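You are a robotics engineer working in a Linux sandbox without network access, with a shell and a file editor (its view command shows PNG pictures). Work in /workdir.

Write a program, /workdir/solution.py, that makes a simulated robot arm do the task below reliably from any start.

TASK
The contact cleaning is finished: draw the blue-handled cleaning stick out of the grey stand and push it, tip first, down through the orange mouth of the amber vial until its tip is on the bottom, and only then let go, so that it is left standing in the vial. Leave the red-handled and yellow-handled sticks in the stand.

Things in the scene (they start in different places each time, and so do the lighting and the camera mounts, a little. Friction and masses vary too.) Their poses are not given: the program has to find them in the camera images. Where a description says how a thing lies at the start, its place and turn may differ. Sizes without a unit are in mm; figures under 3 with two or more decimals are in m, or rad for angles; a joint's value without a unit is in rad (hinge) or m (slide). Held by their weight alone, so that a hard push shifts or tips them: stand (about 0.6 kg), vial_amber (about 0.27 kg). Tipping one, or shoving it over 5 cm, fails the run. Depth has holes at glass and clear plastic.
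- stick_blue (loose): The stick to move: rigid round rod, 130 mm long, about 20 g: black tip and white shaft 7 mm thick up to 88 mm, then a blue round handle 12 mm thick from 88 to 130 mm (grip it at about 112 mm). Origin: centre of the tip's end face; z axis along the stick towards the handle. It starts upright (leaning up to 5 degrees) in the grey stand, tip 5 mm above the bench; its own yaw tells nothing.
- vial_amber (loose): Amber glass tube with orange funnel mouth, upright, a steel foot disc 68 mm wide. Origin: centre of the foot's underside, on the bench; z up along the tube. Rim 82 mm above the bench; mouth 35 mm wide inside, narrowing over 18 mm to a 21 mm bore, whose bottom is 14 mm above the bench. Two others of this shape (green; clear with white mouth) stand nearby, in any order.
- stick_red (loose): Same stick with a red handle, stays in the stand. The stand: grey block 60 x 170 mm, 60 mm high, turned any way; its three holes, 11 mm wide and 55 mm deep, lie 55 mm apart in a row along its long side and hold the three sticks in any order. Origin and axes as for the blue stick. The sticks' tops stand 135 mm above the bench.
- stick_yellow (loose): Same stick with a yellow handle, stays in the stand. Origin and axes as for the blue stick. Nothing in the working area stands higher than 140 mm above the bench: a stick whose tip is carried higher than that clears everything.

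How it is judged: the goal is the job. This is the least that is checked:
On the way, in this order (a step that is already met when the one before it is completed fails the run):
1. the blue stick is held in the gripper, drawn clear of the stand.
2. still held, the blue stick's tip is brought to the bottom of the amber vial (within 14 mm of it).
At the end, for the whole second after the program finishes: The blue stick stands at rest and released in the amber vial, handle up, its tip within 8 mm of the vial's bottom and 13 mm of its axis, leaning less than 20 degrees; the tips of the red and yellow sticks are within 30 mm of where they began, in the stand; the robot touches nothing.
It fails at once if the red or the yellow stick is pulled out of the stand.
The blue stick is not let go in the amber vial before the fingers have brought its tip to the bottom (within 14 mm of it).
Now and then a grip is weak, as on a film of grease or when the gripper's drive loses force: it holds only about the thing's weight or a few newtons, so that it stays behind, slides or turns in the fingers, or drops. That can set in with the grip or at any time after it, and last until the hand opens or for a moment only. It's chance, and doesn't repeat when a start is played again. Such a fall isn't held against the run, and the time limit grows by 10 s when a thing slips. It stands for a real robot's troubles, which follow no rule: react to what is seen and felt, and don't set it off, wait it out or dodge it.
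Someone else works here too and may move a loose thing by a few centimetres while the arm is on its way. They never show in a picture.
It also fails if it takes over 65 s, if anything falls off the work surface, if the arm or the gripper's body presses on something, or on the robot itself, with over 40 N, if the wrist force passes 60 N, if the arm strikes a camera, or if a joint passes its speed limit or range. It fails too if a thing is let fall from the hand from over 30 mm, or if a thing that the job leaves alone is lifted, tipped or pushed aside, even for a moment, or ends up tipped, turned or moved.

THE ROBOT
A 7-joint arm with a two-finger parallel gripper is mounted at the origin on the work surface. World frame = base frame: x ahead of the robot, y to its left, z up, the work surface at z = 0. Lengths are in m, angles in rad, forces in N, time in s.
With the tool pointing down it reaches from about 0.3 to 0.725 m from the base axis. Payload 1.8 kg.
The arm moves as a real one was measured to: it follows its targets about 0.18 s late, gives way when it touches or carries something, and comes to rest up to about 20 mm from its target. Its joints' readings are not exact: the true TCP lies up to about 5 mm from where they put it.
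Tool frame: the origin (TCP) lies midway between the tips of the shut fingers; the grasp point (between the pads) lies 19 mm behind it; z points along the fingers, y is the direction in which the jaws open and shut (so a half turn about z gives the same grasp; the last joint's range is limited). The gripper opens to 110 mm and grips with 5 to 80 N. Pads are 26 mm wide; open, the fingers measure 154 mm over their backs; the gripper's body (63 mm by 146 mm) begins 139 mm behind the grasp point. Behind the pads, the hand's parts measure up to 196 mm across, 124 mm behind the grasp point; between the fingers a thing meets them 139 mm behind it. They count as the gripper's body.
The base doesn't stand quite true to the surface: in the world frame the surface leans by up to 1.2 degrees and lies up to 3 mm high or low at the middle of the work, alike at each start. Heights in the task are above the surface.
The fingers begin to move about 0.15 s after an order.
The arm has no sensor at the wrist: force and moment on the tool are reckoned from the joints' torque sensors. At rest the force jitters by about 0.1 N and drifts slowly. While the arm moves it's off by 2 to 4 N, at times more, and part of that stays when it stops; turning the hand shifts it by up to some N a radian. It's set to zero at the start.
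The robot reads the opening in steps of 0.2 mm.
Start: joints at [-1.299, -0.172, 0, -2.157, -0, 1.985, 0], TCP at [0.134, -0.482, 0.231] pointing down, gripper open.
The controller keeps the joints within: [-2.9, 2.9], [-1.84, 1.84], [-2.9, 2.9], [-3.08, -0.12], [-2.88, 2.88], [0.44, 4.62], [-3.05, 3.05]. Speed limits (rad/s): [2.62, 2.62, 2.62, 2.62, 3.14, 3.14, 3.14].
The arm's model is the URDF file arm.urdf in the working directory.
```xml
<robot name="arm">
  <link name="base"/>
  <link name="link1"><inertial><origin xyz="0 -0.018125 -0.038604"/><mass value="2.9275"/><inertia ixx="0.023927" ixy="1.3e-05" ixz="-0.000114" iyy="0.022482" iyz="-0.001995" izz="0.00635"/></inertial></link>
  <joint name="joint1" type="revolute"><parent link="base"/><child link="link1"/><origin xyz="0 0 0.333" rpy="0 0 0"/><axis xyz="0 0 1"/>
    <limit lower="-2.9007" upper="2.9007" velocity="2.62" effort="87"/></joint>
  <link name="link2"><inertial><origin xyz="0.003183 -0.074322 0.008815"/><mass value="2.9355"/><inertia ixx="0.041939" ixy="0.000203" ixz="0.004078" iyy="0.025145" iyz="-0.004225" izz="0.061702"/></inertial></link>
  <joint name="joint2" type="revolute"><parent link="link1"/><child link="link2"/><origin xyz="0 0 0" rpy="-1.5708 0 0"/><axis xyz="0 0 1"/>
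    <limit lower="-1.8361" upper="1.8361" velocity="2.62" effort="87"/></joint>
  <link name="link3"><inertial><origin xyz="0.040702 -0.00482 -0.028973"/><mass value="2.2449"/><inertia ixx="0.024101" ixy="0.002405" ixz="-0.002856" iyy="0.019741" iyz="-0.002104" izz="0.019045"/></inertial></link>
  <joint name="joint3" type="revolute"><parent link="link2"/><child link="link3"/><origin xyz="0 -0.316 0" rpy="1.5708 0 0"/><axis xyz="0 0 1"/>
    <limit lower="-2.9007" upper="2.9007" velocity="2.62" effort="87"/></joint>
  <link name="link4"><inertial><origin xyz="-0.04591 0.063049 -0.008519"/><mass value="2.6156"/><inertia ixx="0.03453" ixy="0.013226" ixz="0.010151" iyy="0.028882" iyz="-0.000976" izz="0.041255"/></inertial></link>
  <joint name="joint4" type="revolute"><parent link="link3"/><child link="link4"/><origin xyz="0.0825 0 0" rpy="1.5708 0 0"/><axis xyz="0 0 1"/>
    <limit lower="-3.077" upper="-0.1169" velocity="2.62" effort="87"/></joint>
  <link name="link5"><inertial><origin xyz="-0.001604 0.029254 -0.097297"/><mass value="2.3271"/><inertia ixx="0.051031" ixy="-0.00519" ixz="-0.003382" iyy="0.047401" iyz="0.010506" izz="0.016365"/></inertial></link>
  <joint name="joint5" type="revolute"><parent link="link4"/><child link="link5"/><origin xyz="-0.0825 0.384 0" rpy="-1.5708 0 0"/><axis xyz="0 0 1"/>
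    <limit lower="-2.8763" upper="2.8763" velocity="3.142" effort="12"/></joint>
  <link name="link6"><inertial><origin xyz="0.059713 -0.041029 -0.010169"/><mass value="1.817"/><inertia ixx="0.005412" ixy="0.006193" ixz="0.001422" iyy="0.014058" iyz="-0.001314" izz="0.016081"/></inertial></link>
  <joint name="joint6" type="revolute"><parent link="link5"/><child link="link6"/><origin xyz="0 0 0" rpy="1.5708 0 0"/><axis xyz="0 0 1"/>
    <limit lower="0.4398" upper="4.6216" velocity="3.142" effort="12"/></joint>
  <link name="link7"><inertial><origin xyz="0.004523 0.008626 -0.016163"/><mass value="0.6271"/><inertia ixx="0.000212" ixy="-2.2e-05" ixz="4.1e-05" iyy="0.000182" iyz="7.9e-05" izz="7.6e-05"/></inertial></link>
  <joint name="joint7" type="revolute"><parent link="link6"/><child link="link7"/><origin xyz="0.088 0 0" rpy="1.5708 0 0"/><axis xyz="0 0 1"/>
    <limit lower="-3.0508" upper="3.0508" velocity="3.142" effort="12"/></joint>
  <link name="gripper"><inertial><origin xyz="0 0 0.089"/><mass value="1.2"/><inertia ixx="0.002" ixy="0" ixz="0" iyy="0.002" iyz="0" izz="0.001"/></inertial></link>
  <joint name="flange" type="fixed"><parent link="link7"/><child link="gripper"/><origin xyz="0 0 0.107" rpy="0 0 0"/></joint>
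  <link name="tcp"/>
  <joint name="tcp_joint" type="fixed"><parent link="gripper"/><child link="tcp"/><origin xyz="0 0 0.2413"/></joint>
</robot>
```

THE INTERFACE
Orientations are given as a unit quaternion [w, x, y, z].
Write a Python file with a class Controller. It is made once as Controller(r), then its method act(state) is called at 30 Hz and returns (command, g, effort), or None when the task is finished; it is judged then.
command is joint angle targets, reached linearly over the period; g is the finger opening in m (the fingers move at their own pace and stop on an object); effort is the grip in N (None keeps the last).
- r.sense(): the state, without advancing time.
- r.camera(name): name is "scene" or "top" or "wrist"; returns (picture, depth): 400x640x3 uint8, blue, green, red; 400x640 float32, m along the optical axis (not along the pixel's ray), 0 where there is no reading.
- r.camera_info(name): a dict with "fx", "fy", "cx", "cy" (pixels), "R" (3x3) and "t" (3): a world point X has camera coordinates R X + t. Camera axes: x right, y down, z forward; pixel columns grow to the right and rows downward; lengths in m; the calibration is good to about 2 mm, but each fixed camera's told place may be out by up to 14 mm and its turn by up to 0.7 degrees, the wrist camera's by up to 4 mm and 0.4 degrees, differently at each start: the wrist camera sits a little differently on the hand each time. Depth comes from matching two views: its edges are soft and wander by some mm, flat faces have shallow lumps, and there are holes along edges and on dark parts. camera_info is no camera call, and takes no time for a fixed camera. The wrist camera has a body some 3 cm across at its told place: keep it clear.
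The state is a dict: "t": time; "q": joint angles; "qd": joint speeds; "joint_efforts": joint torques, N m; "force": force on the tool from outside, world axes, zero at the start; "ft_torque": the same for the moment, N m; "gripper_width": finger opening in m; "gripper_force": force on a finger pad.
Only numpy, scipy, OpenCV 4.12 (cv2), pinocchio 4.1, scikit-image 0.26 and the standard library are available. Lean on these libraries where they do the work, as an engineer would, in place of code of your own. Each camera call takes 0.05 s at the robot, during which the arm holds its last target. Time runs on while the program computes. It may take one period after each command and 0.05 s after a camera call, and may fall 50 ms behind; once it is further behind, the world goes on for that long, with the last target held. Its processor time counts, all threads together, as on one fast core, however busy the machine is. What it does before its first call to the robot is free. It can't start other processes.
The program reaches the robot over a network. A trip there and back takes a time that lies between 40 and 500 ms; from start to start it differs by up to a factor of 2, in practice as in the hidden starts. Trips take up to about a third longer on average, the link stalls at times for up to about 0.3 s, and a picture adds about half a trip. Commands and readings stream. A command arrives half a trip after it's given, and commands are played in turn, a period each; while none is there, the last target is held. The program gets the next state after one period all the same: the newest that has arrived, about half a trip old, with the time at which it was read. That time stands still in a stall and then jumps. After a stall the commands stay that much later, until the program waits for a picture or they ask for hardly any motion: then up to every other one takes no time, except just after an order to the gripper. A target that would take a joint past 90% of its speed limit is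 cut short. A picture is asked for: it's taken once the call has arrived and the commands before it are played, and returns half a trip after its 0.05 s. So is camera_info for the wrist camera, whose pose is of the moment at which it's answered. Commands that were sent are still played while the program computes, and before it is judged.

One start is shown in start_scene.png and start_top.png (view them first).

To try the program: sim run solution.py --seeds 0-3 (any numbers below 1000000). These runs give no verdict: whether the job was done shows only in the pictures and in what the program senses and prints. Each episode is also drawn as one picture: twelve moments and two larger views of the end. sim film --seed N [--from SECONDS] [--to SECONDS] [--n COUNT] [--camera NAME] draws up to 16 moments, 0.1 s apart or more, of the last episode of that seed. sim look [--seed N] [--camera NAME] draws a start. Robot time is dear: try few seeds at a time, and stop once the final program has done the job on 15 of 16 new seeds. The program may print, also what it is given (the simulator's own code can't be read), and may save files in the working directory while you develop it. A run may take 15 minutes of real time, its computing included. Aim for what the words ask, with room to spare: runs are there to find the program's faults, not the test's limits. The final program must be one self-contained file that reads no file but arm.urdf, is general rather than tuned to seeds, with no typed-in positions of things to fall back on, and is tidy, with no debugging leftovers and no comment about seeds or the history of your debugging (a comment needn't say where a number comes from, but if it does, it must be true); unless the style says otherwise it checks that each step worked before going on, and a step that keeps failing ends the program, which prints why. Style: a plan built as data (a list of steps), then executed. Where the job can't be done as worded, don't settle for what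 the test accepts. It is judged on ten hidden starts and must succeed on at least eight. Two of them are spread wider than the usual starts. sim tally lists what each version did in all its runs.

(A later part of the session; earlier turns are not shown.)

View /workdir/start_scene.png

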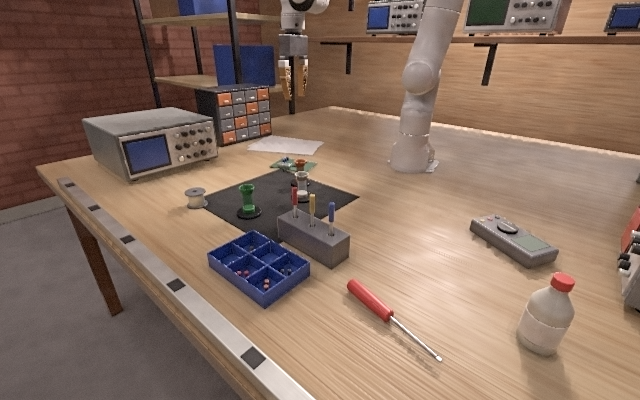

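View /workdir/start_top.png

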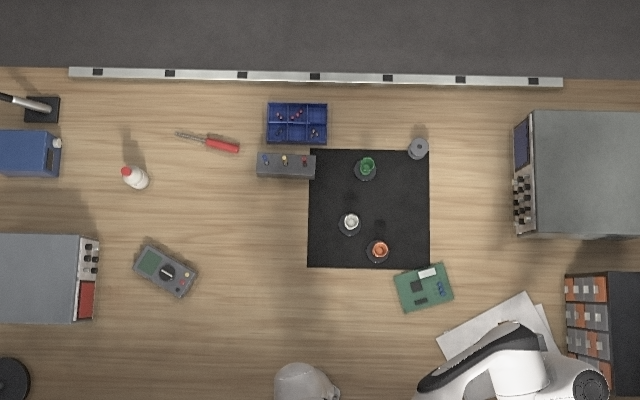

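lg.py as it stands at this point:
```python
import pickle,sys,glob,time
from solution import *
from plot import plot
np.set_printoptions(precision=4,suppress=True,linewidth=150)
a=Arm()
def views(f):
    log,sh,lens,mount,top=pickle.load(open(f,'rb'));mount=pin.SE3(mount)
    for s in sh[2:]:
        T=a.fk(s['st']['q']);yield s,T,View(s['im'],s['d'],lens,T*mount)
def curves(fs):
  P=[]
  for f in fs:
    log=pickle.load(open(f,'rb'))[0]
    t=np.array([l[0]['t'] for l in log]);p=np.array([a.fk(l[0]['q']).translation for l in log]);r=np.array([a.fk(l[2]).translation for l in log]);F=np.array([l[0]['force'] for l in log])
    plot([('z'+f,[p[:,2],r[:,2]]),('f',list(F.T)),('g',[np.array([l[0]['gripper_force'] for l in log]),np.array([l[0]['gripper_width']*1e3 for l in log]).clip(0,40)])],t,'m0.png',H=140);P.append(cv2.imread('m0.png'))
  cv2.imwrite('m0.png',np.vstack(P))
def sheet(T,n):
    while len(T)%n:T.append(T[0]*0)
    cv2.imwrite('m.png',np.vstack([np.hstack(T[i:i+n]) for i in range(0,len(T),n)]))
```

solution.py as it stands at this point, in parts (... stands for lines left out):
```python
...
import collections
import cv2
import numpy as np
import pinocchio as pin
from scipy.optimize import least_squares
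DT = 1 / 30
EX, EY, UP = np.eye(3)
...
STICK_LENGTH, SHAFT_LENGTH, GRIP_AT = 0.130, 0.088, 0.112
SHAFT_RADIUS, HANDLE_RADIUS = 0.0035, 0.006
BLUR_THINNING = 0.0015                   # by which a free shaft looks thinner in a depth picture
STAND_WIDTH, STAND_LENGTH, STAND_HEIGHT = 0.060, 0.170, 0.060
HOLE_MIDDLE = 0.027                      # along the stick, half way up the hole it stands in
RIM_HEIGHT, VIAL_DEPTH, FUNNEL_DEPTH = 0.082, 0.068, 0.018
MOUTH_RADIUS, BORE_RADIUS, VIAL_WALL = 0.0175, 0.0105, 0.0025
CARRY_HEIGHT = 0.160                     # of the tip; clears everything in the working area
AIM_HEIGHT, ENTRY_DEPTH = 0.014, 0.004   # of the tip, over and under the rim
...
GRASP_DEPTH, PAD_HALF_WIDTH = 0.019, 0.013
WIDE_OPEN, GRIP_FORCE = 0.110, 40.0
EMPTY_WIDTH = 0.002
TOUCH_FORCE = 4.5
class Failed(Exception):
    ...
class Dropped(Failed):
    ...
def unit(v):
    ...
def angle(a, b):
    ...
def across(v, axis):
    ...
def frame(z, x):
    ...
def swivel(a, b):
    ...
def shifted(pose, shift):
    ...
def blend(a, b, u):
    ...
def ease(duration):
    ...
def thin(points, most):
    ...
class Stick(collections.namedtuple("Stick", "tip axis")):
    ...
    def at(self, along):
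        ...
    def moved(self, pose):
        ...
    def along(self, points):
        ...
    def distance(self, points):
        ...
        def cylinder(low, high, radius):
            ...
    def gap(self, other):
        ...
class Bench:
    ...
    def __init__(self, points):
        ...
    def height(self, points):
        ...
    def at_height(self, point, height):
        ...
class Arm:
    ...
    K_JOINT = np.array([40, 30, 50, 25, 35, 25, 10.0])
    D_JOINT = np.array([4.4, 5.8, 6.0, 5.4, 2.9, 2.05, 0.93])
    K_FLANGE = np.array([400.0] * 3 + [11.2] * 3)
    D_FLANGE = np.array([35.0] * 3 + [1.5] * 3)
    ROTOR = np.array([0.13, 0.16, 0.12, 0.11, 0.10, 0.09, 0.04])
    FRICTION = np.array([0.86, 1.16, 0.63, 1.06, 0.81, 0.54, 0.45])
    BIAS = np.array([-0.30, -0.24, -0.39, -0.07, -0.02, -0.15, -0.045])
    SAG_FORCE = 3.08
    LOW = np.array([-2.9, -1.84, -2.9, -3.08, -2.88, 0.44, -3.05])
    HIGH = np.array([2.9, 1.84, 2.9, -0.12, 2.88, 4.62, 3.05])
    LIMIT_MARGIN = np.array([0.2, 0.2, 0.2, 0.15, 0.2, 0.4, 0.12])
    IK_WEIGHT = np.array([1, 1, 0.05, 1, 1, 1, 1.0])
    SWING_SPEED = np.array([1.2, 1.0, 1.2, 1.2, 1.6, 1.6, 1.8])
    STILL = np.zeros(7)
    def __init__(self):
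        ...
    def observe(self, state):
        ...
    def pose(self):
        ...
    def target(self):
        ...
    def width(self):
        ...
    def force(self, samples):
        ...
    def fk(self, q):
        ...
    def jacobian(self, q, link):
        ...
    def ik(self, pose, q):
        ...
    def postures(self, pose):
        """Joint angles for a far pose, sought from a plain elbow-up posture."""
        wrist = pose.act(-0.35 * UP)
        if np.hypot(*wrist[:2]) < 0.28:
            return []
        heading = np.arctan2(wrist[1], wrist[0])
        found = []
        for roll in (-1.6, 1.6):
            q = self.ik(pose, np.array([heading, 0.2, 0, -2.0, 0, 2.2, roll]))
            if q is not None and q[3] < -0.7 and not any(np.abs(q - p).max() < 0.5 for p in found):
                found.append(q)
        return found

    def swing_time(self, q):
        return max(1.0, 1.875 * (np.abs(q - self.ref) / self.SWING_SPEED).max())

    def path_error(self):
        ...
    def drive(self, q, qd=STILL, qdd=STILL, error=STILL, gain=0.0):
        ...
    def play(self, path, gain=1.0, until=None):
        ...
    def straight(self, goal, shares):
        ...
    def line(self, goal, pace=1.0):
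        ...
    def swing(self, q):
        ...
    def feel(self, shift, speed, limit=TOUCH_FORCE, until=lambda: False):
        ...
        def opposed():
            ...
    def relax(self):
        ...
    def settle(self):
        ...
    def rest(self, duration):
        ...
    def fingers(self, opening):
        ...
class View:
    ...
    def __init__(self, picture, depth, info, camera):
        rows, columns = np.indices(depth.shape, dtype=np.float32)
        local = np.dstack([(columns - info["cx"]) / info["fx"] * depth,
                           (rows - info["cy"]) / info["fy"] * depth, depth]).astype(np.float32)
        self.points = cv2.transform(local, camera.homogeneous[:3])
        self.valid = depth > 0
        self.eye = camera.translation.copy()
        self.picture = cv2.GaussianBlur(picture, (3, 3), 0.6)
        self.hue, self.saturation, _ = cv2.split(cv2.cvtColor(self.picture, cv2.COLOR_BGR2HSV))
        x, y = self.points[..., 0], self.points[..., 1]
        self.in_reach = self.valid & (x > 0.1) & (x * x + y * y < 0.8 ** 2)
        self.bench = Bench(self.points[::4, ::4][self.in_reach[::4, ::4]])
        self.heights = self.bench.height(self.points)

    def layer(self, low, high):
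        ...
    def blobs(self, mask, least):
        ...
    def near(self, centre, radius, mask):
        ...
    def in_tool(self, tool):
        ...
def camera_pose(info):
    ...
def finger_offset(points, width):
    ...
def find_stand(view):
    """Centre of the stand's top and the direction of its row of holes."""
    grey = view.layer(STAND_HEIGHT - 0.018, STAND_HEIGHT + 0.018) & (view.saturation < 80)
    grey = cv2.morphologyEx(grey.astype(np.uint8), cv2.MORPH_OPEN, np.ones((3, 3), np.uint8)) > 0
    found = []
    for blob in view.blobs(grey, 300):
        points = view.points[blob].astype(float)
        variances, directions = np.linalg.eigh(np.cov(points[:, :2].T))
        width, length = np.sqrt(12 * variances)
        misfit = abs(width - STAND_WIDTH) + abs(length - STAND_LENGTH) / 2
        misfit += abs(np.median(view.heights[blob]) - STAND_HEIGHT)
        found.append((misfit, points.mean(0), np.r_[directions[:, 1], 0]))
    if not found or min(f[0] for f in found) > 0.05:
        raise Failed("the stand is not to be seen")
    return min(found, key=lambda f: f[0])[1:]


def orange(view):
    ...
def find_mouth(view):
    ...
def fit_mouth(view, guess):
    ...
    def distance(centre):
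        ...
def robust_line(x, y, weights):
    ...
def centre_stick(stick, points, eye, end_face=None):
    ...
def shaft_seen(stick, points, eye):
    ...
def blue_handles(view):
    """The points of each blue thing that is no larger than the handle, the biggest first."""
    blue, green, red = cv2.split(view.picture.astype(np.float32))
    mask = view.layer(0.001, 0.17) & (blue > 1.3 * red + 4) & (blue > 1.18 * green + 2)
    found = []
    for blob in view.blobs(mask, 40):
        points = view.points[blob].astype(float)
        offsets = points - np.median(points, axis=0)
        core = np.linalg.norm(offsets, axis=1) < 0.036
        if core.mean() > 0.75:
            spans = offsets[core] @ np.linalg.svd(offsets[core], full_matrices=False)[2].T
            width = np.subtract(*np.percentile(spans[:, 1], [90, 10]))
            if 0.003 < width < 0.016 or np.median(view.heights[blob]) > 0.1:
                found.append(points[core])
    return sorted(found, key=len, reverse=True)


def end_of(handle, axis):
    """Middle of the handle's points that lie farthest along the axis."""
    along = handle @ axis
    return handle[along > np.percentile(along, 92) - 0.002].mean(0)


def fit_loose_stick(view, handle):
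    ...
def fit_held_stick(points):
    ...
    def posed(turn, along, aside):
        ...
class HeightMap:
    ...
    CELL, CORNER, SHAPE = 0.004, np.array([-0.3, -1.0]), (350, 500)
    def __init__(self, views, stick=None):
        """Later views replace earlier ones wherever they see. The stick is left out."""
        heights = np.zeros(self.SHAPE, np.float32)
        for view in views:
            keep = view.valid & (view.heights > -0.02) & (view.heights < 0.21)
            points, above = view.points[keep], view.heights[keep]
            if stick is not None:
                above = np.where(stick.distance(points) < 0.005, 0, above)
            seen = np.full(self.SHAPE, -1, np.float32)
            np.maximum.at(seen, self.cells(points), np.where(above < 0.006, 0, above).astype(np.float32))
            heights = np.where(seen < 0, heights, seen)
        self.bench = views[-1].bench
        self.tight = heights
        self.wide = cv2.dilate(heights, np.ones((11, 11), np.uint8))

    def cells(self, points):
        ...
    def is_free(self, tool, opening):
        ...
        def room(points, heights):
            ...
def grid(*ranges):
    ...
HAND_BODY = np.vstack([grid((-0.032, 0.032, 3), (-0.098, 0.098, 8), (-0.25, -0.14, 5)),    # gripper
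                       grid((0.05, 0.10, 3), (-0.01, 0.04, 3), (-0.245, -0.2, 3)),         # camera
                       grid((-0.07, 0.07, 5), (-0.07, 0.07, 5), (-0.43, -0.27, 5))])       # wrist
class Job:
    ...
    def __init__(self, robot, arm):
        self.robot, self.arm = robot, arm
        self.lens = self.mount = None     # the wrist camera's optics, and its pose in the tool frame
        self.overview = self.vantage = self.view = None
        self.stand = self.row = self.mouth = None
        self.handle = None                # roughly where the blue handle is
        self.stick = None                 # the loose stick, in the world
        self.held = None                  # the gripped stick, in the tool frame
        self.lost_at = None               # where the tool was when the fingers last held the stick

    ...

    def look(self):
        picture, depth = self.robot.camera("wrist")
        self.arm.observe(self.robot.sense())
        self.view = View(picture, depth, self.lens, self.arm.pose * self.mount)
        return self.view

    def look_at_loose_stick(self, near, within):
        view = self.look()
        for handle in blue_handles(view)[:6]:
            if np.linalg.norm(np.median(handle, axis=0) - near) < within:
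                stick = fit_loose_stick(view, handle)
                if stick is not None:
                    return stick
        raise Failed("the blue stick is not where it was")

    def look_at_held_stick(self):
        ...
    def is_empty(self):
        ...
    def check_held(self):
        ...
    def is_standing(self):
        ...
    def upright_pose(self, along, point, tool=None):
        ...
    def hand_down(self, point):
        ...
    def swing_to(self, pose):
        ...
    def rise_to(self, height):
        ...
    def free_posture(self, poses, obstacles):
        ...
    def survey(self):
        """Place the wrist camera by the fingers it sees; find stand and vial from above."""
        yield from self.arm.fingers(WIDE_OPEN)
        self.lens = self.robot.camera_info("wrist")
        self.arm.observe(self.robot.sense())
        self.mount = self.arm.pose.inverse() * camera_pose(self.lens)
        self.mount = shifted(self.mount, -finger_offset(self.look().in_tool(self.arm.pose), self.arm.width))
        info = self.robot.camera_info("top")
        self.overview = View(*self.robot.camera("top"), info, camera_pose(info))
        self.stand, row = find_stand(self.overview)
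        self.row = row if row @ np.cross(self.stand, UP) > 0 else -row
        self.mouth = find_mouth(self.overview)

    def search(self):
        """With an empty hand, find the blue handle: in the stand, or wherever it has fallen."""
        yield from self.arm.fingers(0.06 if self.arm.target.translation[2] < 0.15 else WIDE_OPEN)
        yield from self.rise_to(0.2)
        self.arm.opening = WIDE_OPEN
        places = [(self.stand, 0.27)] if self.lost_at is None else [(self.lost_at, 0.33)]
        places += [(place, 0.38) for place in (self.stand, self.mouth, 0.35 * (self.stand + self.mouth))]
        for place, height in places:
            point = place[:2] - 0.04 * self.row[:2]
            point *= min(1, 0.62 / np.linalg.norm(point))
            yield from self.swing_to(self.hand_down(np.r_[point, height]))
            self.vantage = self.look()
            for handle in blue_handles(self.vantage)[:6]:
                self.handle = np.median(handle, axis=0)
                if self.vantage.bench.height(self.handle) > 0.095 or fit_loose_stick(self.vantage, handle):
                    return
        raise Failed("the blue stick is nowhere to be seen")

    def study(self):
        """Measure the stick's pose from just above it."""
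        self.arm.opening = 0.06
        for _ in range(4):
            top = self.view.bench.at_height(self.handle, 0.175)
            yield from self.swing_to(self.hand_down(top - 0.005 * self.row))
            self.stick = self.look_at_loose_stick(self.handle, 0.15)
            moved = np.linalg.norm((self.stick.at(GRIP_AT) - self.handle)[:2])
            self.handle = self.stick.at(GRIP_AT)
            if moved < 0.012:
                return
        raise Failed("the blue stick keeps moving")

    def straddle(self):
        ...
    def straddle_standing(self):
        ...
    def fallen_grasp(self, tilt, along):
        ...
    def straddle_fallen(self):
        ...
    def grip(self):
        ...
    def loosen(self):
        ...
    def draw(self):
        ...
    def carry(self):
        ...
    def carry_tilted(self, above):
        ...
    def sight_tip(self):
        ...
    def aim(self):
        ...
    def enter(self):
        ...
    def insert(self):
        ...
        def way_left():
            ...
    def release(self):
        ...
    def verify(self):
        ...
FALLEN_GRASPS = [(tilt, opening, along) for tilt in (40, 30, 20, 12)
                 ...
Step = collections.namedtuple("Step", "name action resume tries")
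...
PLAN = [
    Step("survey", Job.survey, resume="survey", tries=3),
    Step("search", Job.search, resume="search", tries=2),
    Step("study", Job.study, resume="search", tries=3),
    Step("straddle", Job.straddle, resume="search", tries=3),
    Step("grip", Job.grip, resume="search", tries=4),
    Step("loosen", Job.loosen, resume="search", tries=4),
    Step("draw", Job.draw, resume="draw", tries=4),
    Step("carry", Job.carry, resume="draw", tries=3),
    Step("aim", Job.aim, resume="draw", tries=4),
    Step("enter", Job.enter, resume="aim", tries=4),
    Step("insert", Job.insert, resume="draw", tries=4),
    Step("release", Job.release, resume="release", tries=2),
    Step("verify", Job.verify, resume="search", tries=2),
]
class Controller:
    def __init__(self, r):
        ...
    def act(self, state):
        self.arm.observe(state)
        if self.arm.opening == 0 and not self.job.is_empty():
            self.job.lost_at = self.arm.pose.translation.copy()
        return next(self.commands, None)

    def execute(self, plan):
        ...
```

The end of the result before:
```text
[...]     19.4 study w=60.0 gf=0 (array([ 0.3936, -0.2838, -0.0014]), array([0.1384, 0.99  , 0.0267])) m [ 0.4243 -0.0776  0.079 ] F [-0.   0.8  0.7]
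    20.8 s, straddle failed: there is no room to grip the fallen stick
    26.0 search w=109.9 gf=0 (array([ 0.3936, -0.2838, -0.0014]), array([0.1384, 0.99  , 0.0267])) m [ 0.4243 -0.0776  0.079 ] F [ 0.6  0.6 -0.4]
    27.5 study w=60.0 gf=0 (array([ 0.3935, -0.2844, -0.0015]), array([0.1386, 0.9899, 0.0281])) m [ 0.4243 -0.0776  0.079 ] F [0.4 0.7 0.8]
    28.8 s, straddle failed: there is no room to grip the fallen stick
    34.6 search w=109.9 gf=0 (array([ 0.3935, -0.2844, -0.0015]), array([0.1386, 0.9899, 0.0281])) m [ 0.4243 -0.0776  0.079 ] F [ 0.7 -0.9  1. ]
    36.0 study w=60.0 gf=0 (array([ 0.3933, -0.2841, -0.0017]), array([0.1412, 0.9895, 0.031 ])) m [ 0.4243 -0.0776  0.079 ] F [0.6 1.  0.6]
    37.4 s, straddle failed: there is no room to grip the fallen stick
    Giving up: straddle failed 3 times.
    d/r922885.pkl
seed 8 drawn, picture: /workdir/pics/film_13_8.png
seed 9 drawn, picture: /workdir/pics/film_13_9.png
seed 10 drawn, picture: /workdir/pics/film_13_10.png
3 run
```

```bash
cd /workdir; cat > sv.py <<'E'
from lg import *
T=[];tags=sys.argv[1].split(',');t0=float(sys.argv[2]);n=int(sys.argv[3])
for f in sys.argv[4:]:
  c=0
  for s,P,v in views(f):
    if s['st']['t']>t0 and s['tag'] in tags and c<n:
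        im=s['im'].copy();cv2.putText(im,f"{f} {s['tag']} {s['st']['t']:.1f}",(0,20),0,.7,(0,0,255));T.append(im);c+=1
sheet(T,3)
E
python3 sv.py search,study 13 3 d/r116890.pkl d/r043540.pkl d/r922885.pkl
```

View /workdir/m.png

View /workdir/pics/film_13_9.png

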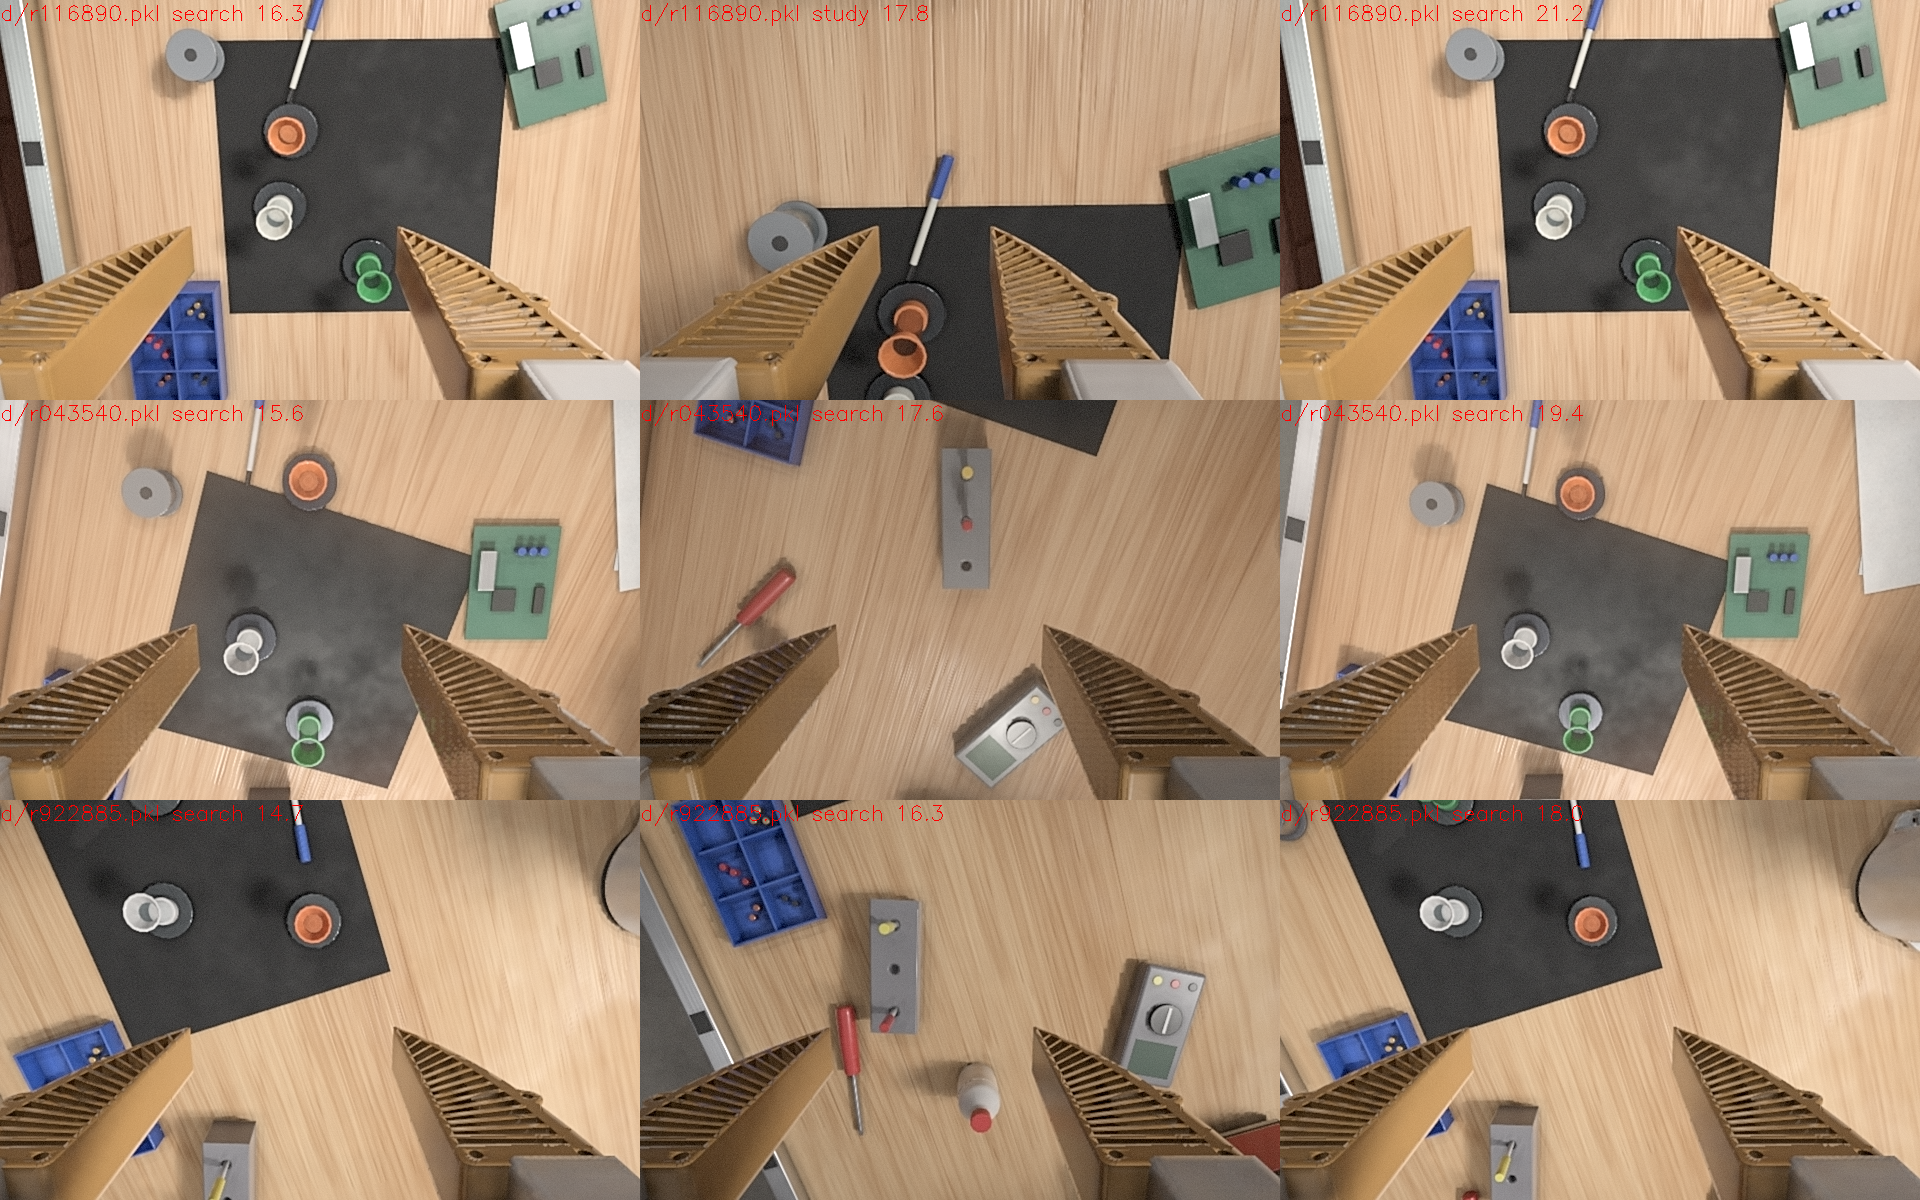

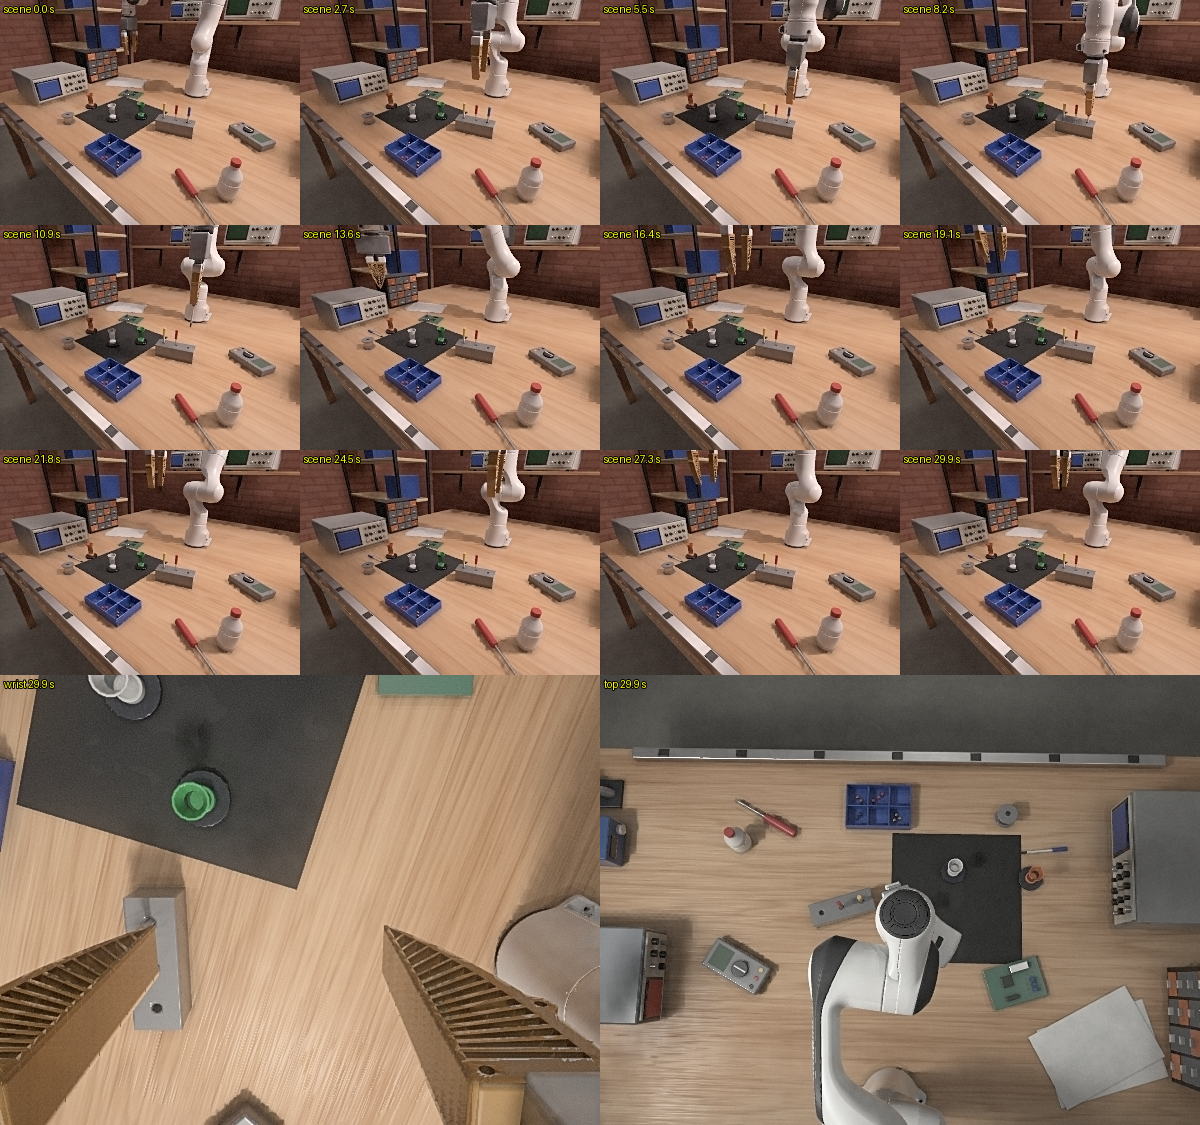

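```bash
cd /workdir; python3 - <<'E'
s=open('solution.py').read()
s=s.replace('''        self.valid = depth > 0
''','''        self.depth, self.valid = depth, depth > 0
''')
s=s.replace('''        self.hue, self.saturation, _ = cv2.split(cv2.cvtColor(self.picture, cv2.COLOR_BGR2HSV))
''','''        self.hue, self.saturation, _ = cv2.split(cv2.cvtColor(self.picture, cv2.COLOR_BGR2HSV))
        blue, green, red = cv2.split(self.picture.astype(np.float32))
        self.blue = (blue > 1.3 * red + 4) & (blue > 1.18 * green + 2)
''')
s=s.replace('''    blue, green, red = cv2.split(view.picture.astype(np.float32))
    mask = view.layer(0.001, 0.17) & (blue > 1.3 * red + 4) & (blue > 1.18 * green + 2)
    found = []
    for blob in view.blobs(mask, 40):
''','''    found = []
    for blob in view.blobs(view.layer(0.001, 0.17) & view.blue, 40):
''')
s=s.replace('''def end_of(''','''def new_blue(view, earlier):
    """Where a fixed camera sees something blue that it did not see earlier, the biggest first."""
    known = cv2.dilate(earlier.blue.astype(np.uint8), np.ones((7, 7), np.uint8)) > 0
    blobs = view.blobs(view.layer(-0.02, 0.16) & view.blue & ~known, 8)
    return [np.median(view.points[blob], axis=0) for blob in sorted(blobs, key=lambda b: -len(b[0]))]


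def end_of(''')
s=s.replace('''            keep = view.valid & (view.heights > -0.02) & (view.heights < 0.21)
''','''            fingers = cv2.dilate((view.valid & (view.depth < 0.255)).astype(np.uint8), np.ones((15, 15), np.uint8))
            keep = view.valid & (fingers == 0) & (view.heights > -0.02) & (view.heights < 0.21)
''')
a=s.index('    def search(self)');b=s.index('    def study')
s=s[:a]+'''    def search(self):
        """With an empty hand, find the blue handle: in the stand, or wherever it has fallen."""
        yield from self.arm.fingers(0.06 if self.arm.target.translation[2] < 0.15 else WIDE_OPEN)
        yield from self.rise_to(0.2)
        self.arm.opening = WIDE_OPEN
        last_known = self.stand if self.handle is None else self.handle
        for place in (last_known, self.stand, self.mouth, 0.35 * (self.stand + self.mouth)):
            hints = new_blue(self.look_from_top(), self.overview)[:1] if self.handle is not None else []
            for centre in (*hints, place):
                if (yield from self.spot_handle(centre)):
                    return
        raise Failed("the blue stick is nowhere to be seen")

    def spot_handle(self, centre):
        """Look down on a place from high up. Returns whether the blue handle is seen."""
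        point = centre[:2] - 0.03 * self.row[:2]
        point *= np.clip(np.linalg.norm(point), 0.33, 0.64) / np.linalg.norm(point)
        yield from self.swing_to(self.hand_down(np.r_[point, 0.27 if self.handle is None else 0.34]))
        self.vantage = self.look()
        for handle in blue_handles(self.vantage)[:6]:
            middle = np.median(handle, axis=0)
            if self.vantage.bench.height(middle) > 0.095 or fit_loose_stick(self.vantage, handle):
                self.handle = middle
                return True
        return False

'''+s[b:]
s=s.replace('''        info = self.robot.camera_info("top")
        self.overview = View(*self.robot.camera("top"), info, camera_pose(info))
''','''        self.overview = self.look_from_top()
''')
s=s.replace('''    def look_at_loose_stick(''','''    def look_from_top(self):
        info = self.robot.camera_info("top")
        return View(*self.robot.camera("top"), info, camera_pose(info))

    def look_at_loose_stick(''')
s=s.replace("        self.lost_at = None               # where the tool was when the fingers last held the stick\n","")
s=s.replace("# roughly where the blue handle is","# roughly where the blue handle was last seen or held")
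s=s.replace("self.job.lost_at =","self.job.handle =")
s=s.replace('''        return max(1.0, 1.875 * (np.abs(q - self.ref) / self.SWING_SPEED).max())''','''        speed = self.SWING_SPEED * (0.6 if self.opening == 0 else 1)
        return max(1.0, 1.875 * (np.abs(q - self.ref) / speed).max())''')
open('solution.py','w').write(s)
E
cat > t1.py <<'E'
from lg import *
for f,tt in(('d/r116890.pkl',13),('d/r922885.pkl',17)):
    log,sh,lens,mount,top=pickle.load(open(f,'rb'))
    V=[(s,P,v) for s,P,v in views(f) if s['st']['t']>tt][:2]
    j=Job(None,a);j.overview=View(sh[1]['im'],sh[1]['d'],top,camera_pose(top));j.vantage=V[0][2];j.view=V[1][2]
    j.stick=[k for k in(fit_loose_stick(j.view,h) for h in blue_handles(j.view)) if k][0];print(j.stick)
    t0=time.time();ob=HeightMap([j.overview,j.vantage,j.view],j.stick);print(time.time()-t0)
    a.ref=a.ik(shifted(V[1][1],.065*UP),V[1][0]['st']['q'])
    for tilt,a.opening,al in FALLEN_GRASPS[::3]:
        g=j.fallen_grasp(tilt,al);print(tilt,a.opening,al,ob.is_free(g,a.opening),a.postures(shifted(g,.2*UP)),a.postures(g),j.free_posture([shifted(g,.2*UP),g],ob))
    cv2.imwrite('m.png',cv2.resize(cv2.applyColorMap((ob.tight*1200).astype('u1'),cv2.COLORMAP_TURBO),None,fx=3,fy=3,interpolation=0))
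E
python3 t1.py
```

View /workdir/m.png

```text
Stick(tip=array([ 0.6186, -0.2788,  0.0077]), axis=array([-0.3436, -0.9391, -0.0033]))
0.08409690856933594
40 0.036 0.112 False [array([-0.8801,  0.9081,  0.0171, -0.7698,  0.5986,  1.3343, -2.0466])] [array([-0.8637,  1.0493,  0.0217, -1.0072,  0.5837,  1.6597, -2.2428])] None
40 0.022 0.112 False [array([-0.8801,  0.9081,  0.0171, -0.7698,  0.5986,  1.3343, -2.0466])] [array([-0.8637,  1.0493,  0.0217, -1.0072,  0.5837,  1.6597, -2.2428])] None
30 0.036 0.112 True [array([-0.8086,  0.7306,  0.0127, -1.0082,  0.4603,  1.5025, -2.0417])] [array([-0.7937,  0.8872,  0.0173, -1.2387,  0.4792,  1.8563, -2.2017])] [-0.8086  0.7306  0.0127 -1.0082  0.4603  1.5025 -2.0417]
30 0.022 0.112 True [array([-0.8086,  0.7306,  0.0127, -1.0082,  0.4603,  1.5025, -2.0417])] [array([-0.7937,  0.8872,  0.0173, -1.2387,  0.4792,  1.8563, -2.2017])] [-0.8086  0.7306  0.0127 -1.0082  0.4603  1.5025 -2.0417]
20 0.036 0.112 True [array([-0.7311,  0.6071,  0.0087, -1.1732,  0.3201,  1.6447, -1.9893])] [array([-0.719 ,  0.7743,  0.013 , -1.4048,  0.3544,  2.0264, -2.1108])] [-0.7311  0.6071  0.0087 -1.1732  0.3201  1.6447 -1.9893]
20 0.022 0.112 True [array([-0.7311,  0.6071,  0.0087, -1.1732,  0.3201,  1.6447, -1.9893])] [array([-0.719 ,  0.7743,  0.013 , -1.4048,  0.3544,  2.0264, -2.1108])] [-0.7311  0.6071  0.0087 -1.1732  0.3201  1.6447 -1.9893]
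12 0.036 0.112 True [array([-0.6665,  0.5327,  0.006 , -1.2785,  0.1992,  1.743 , -1.9222])] [array([-0.6573,  0.7102,  0.0083, -1.5069,  0.2319,  2.142 , -2.0039])] [-0.6665  0.5327  0.006  -1.2785  0.1992  1.743  -1.9222]
12 0.022 0.112 True [array([-0.6665,  0.5327,  0.006 , -1.2785,  0.1992,  1.743 , -1.9222])] [array([-0.6573,  0.7102,  0.0083, -1.5069,  0.2319,  2.142 , -2.0039])] [-0.6665  0.5327  0.006  -1.2785  0.1992  1.743  -1.9222]
Stick(tip=array([ 0.3936, -0.2838, -0.0014]), axis=array([0.1384, 0.99  , 0.0267]))
0.08085870742797852
40 0.036 0.112 False [array([ 0.0485, -0.254 , -0.0078, -2.4513, -0.7452,  1.9339,  2.121 ])] [array([-0.008 ,  0.1878, -0.015 , -2.5044, -1.0088,  2.2906,  2.5299])] None
40 0.022 0.112 False [array([ 0.0485, -0.254 , -0.0078, -2.4513, -0.7452,  1.9339,  2.121 ])] [array([-0.008 ,  0.1878, -0.015 , -2.5044, -1.0088,  2.2906,  2.5299])] None
30 0.036 0.112 True [array([-0.0697, -0.3165, -0.007 , -2.4599, -0.5926,  2.029 ,  1.9326])] [array([-0.1375,  0.1075, -0.0134, -2.557 , -0.9038,  2.4539,  2.3331])] [-0.0697 -0.3165 -0.007  -2.4599 -0.5926  2.029   1.9326]
30 0.022 0.112 True [array([-0.0697, -0.3165, -0.007 , -2.4599, -0.5926,  2.029 ,  1.9326])] [array([-0.1375,  0.1075, -0.0134, -2.557 , -0.9038,  2.4539,  2.3331])] [-0.0697 -0.3165 -0.007  -2.4599 -0.5926  2.029   1.9326]
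20 0.036 0.112 True [array([-0.1912, -0.3457, -0.0055, -2.4533, -0.4067,  2.091 ,  1.7206])] [array([-0.2595,  0.0622, -0.0105, -2.5932, -0.7026,  2.5903,  2.0564])] [-0.1912 -0.3457 -0.0055 -2.4533 -0.4067  2.091   1.7206]
20 0.022 0.112 True [array([-0.1912, -0.3457, -0.0055, -2.4533, -0.4067,  2.091 ,  1.7206])] [array([-0.2595,  0.0622, -0.0105, -2.5932, -0.7026,  2.5903,  2.0564])] [-0.1912 -0.3457 -0.0055 -2.4533 -0.4067  2.091   1.7206]
12 0.036 0.112 True [array([-0.3104, -0.3449,  0.0181, -2.4351, -0.2347,  2.1105,  1.5354])] [array([-0.334 ,  0.0493, -0.0107, -2.6065, -0.4511,  2.6572,  1.7655])] [-0.3104 -0.3449  0.0181 -2.4351 -0.2347  2.1105  1.5354]
12 0.022 0.112 True [array([-0.3104, -0.3449,  0.0181, -2.4351, -0.2347,  2.1105,  1.5354])] [array([-0.334 ,  0.0493, -0.0107, -2.6065, -0.4511,  2.6572,  1.7655])] [-0.3104 -0.3449  0.0181 -2.4351 -0.2347  2.1105  1.5354]
```

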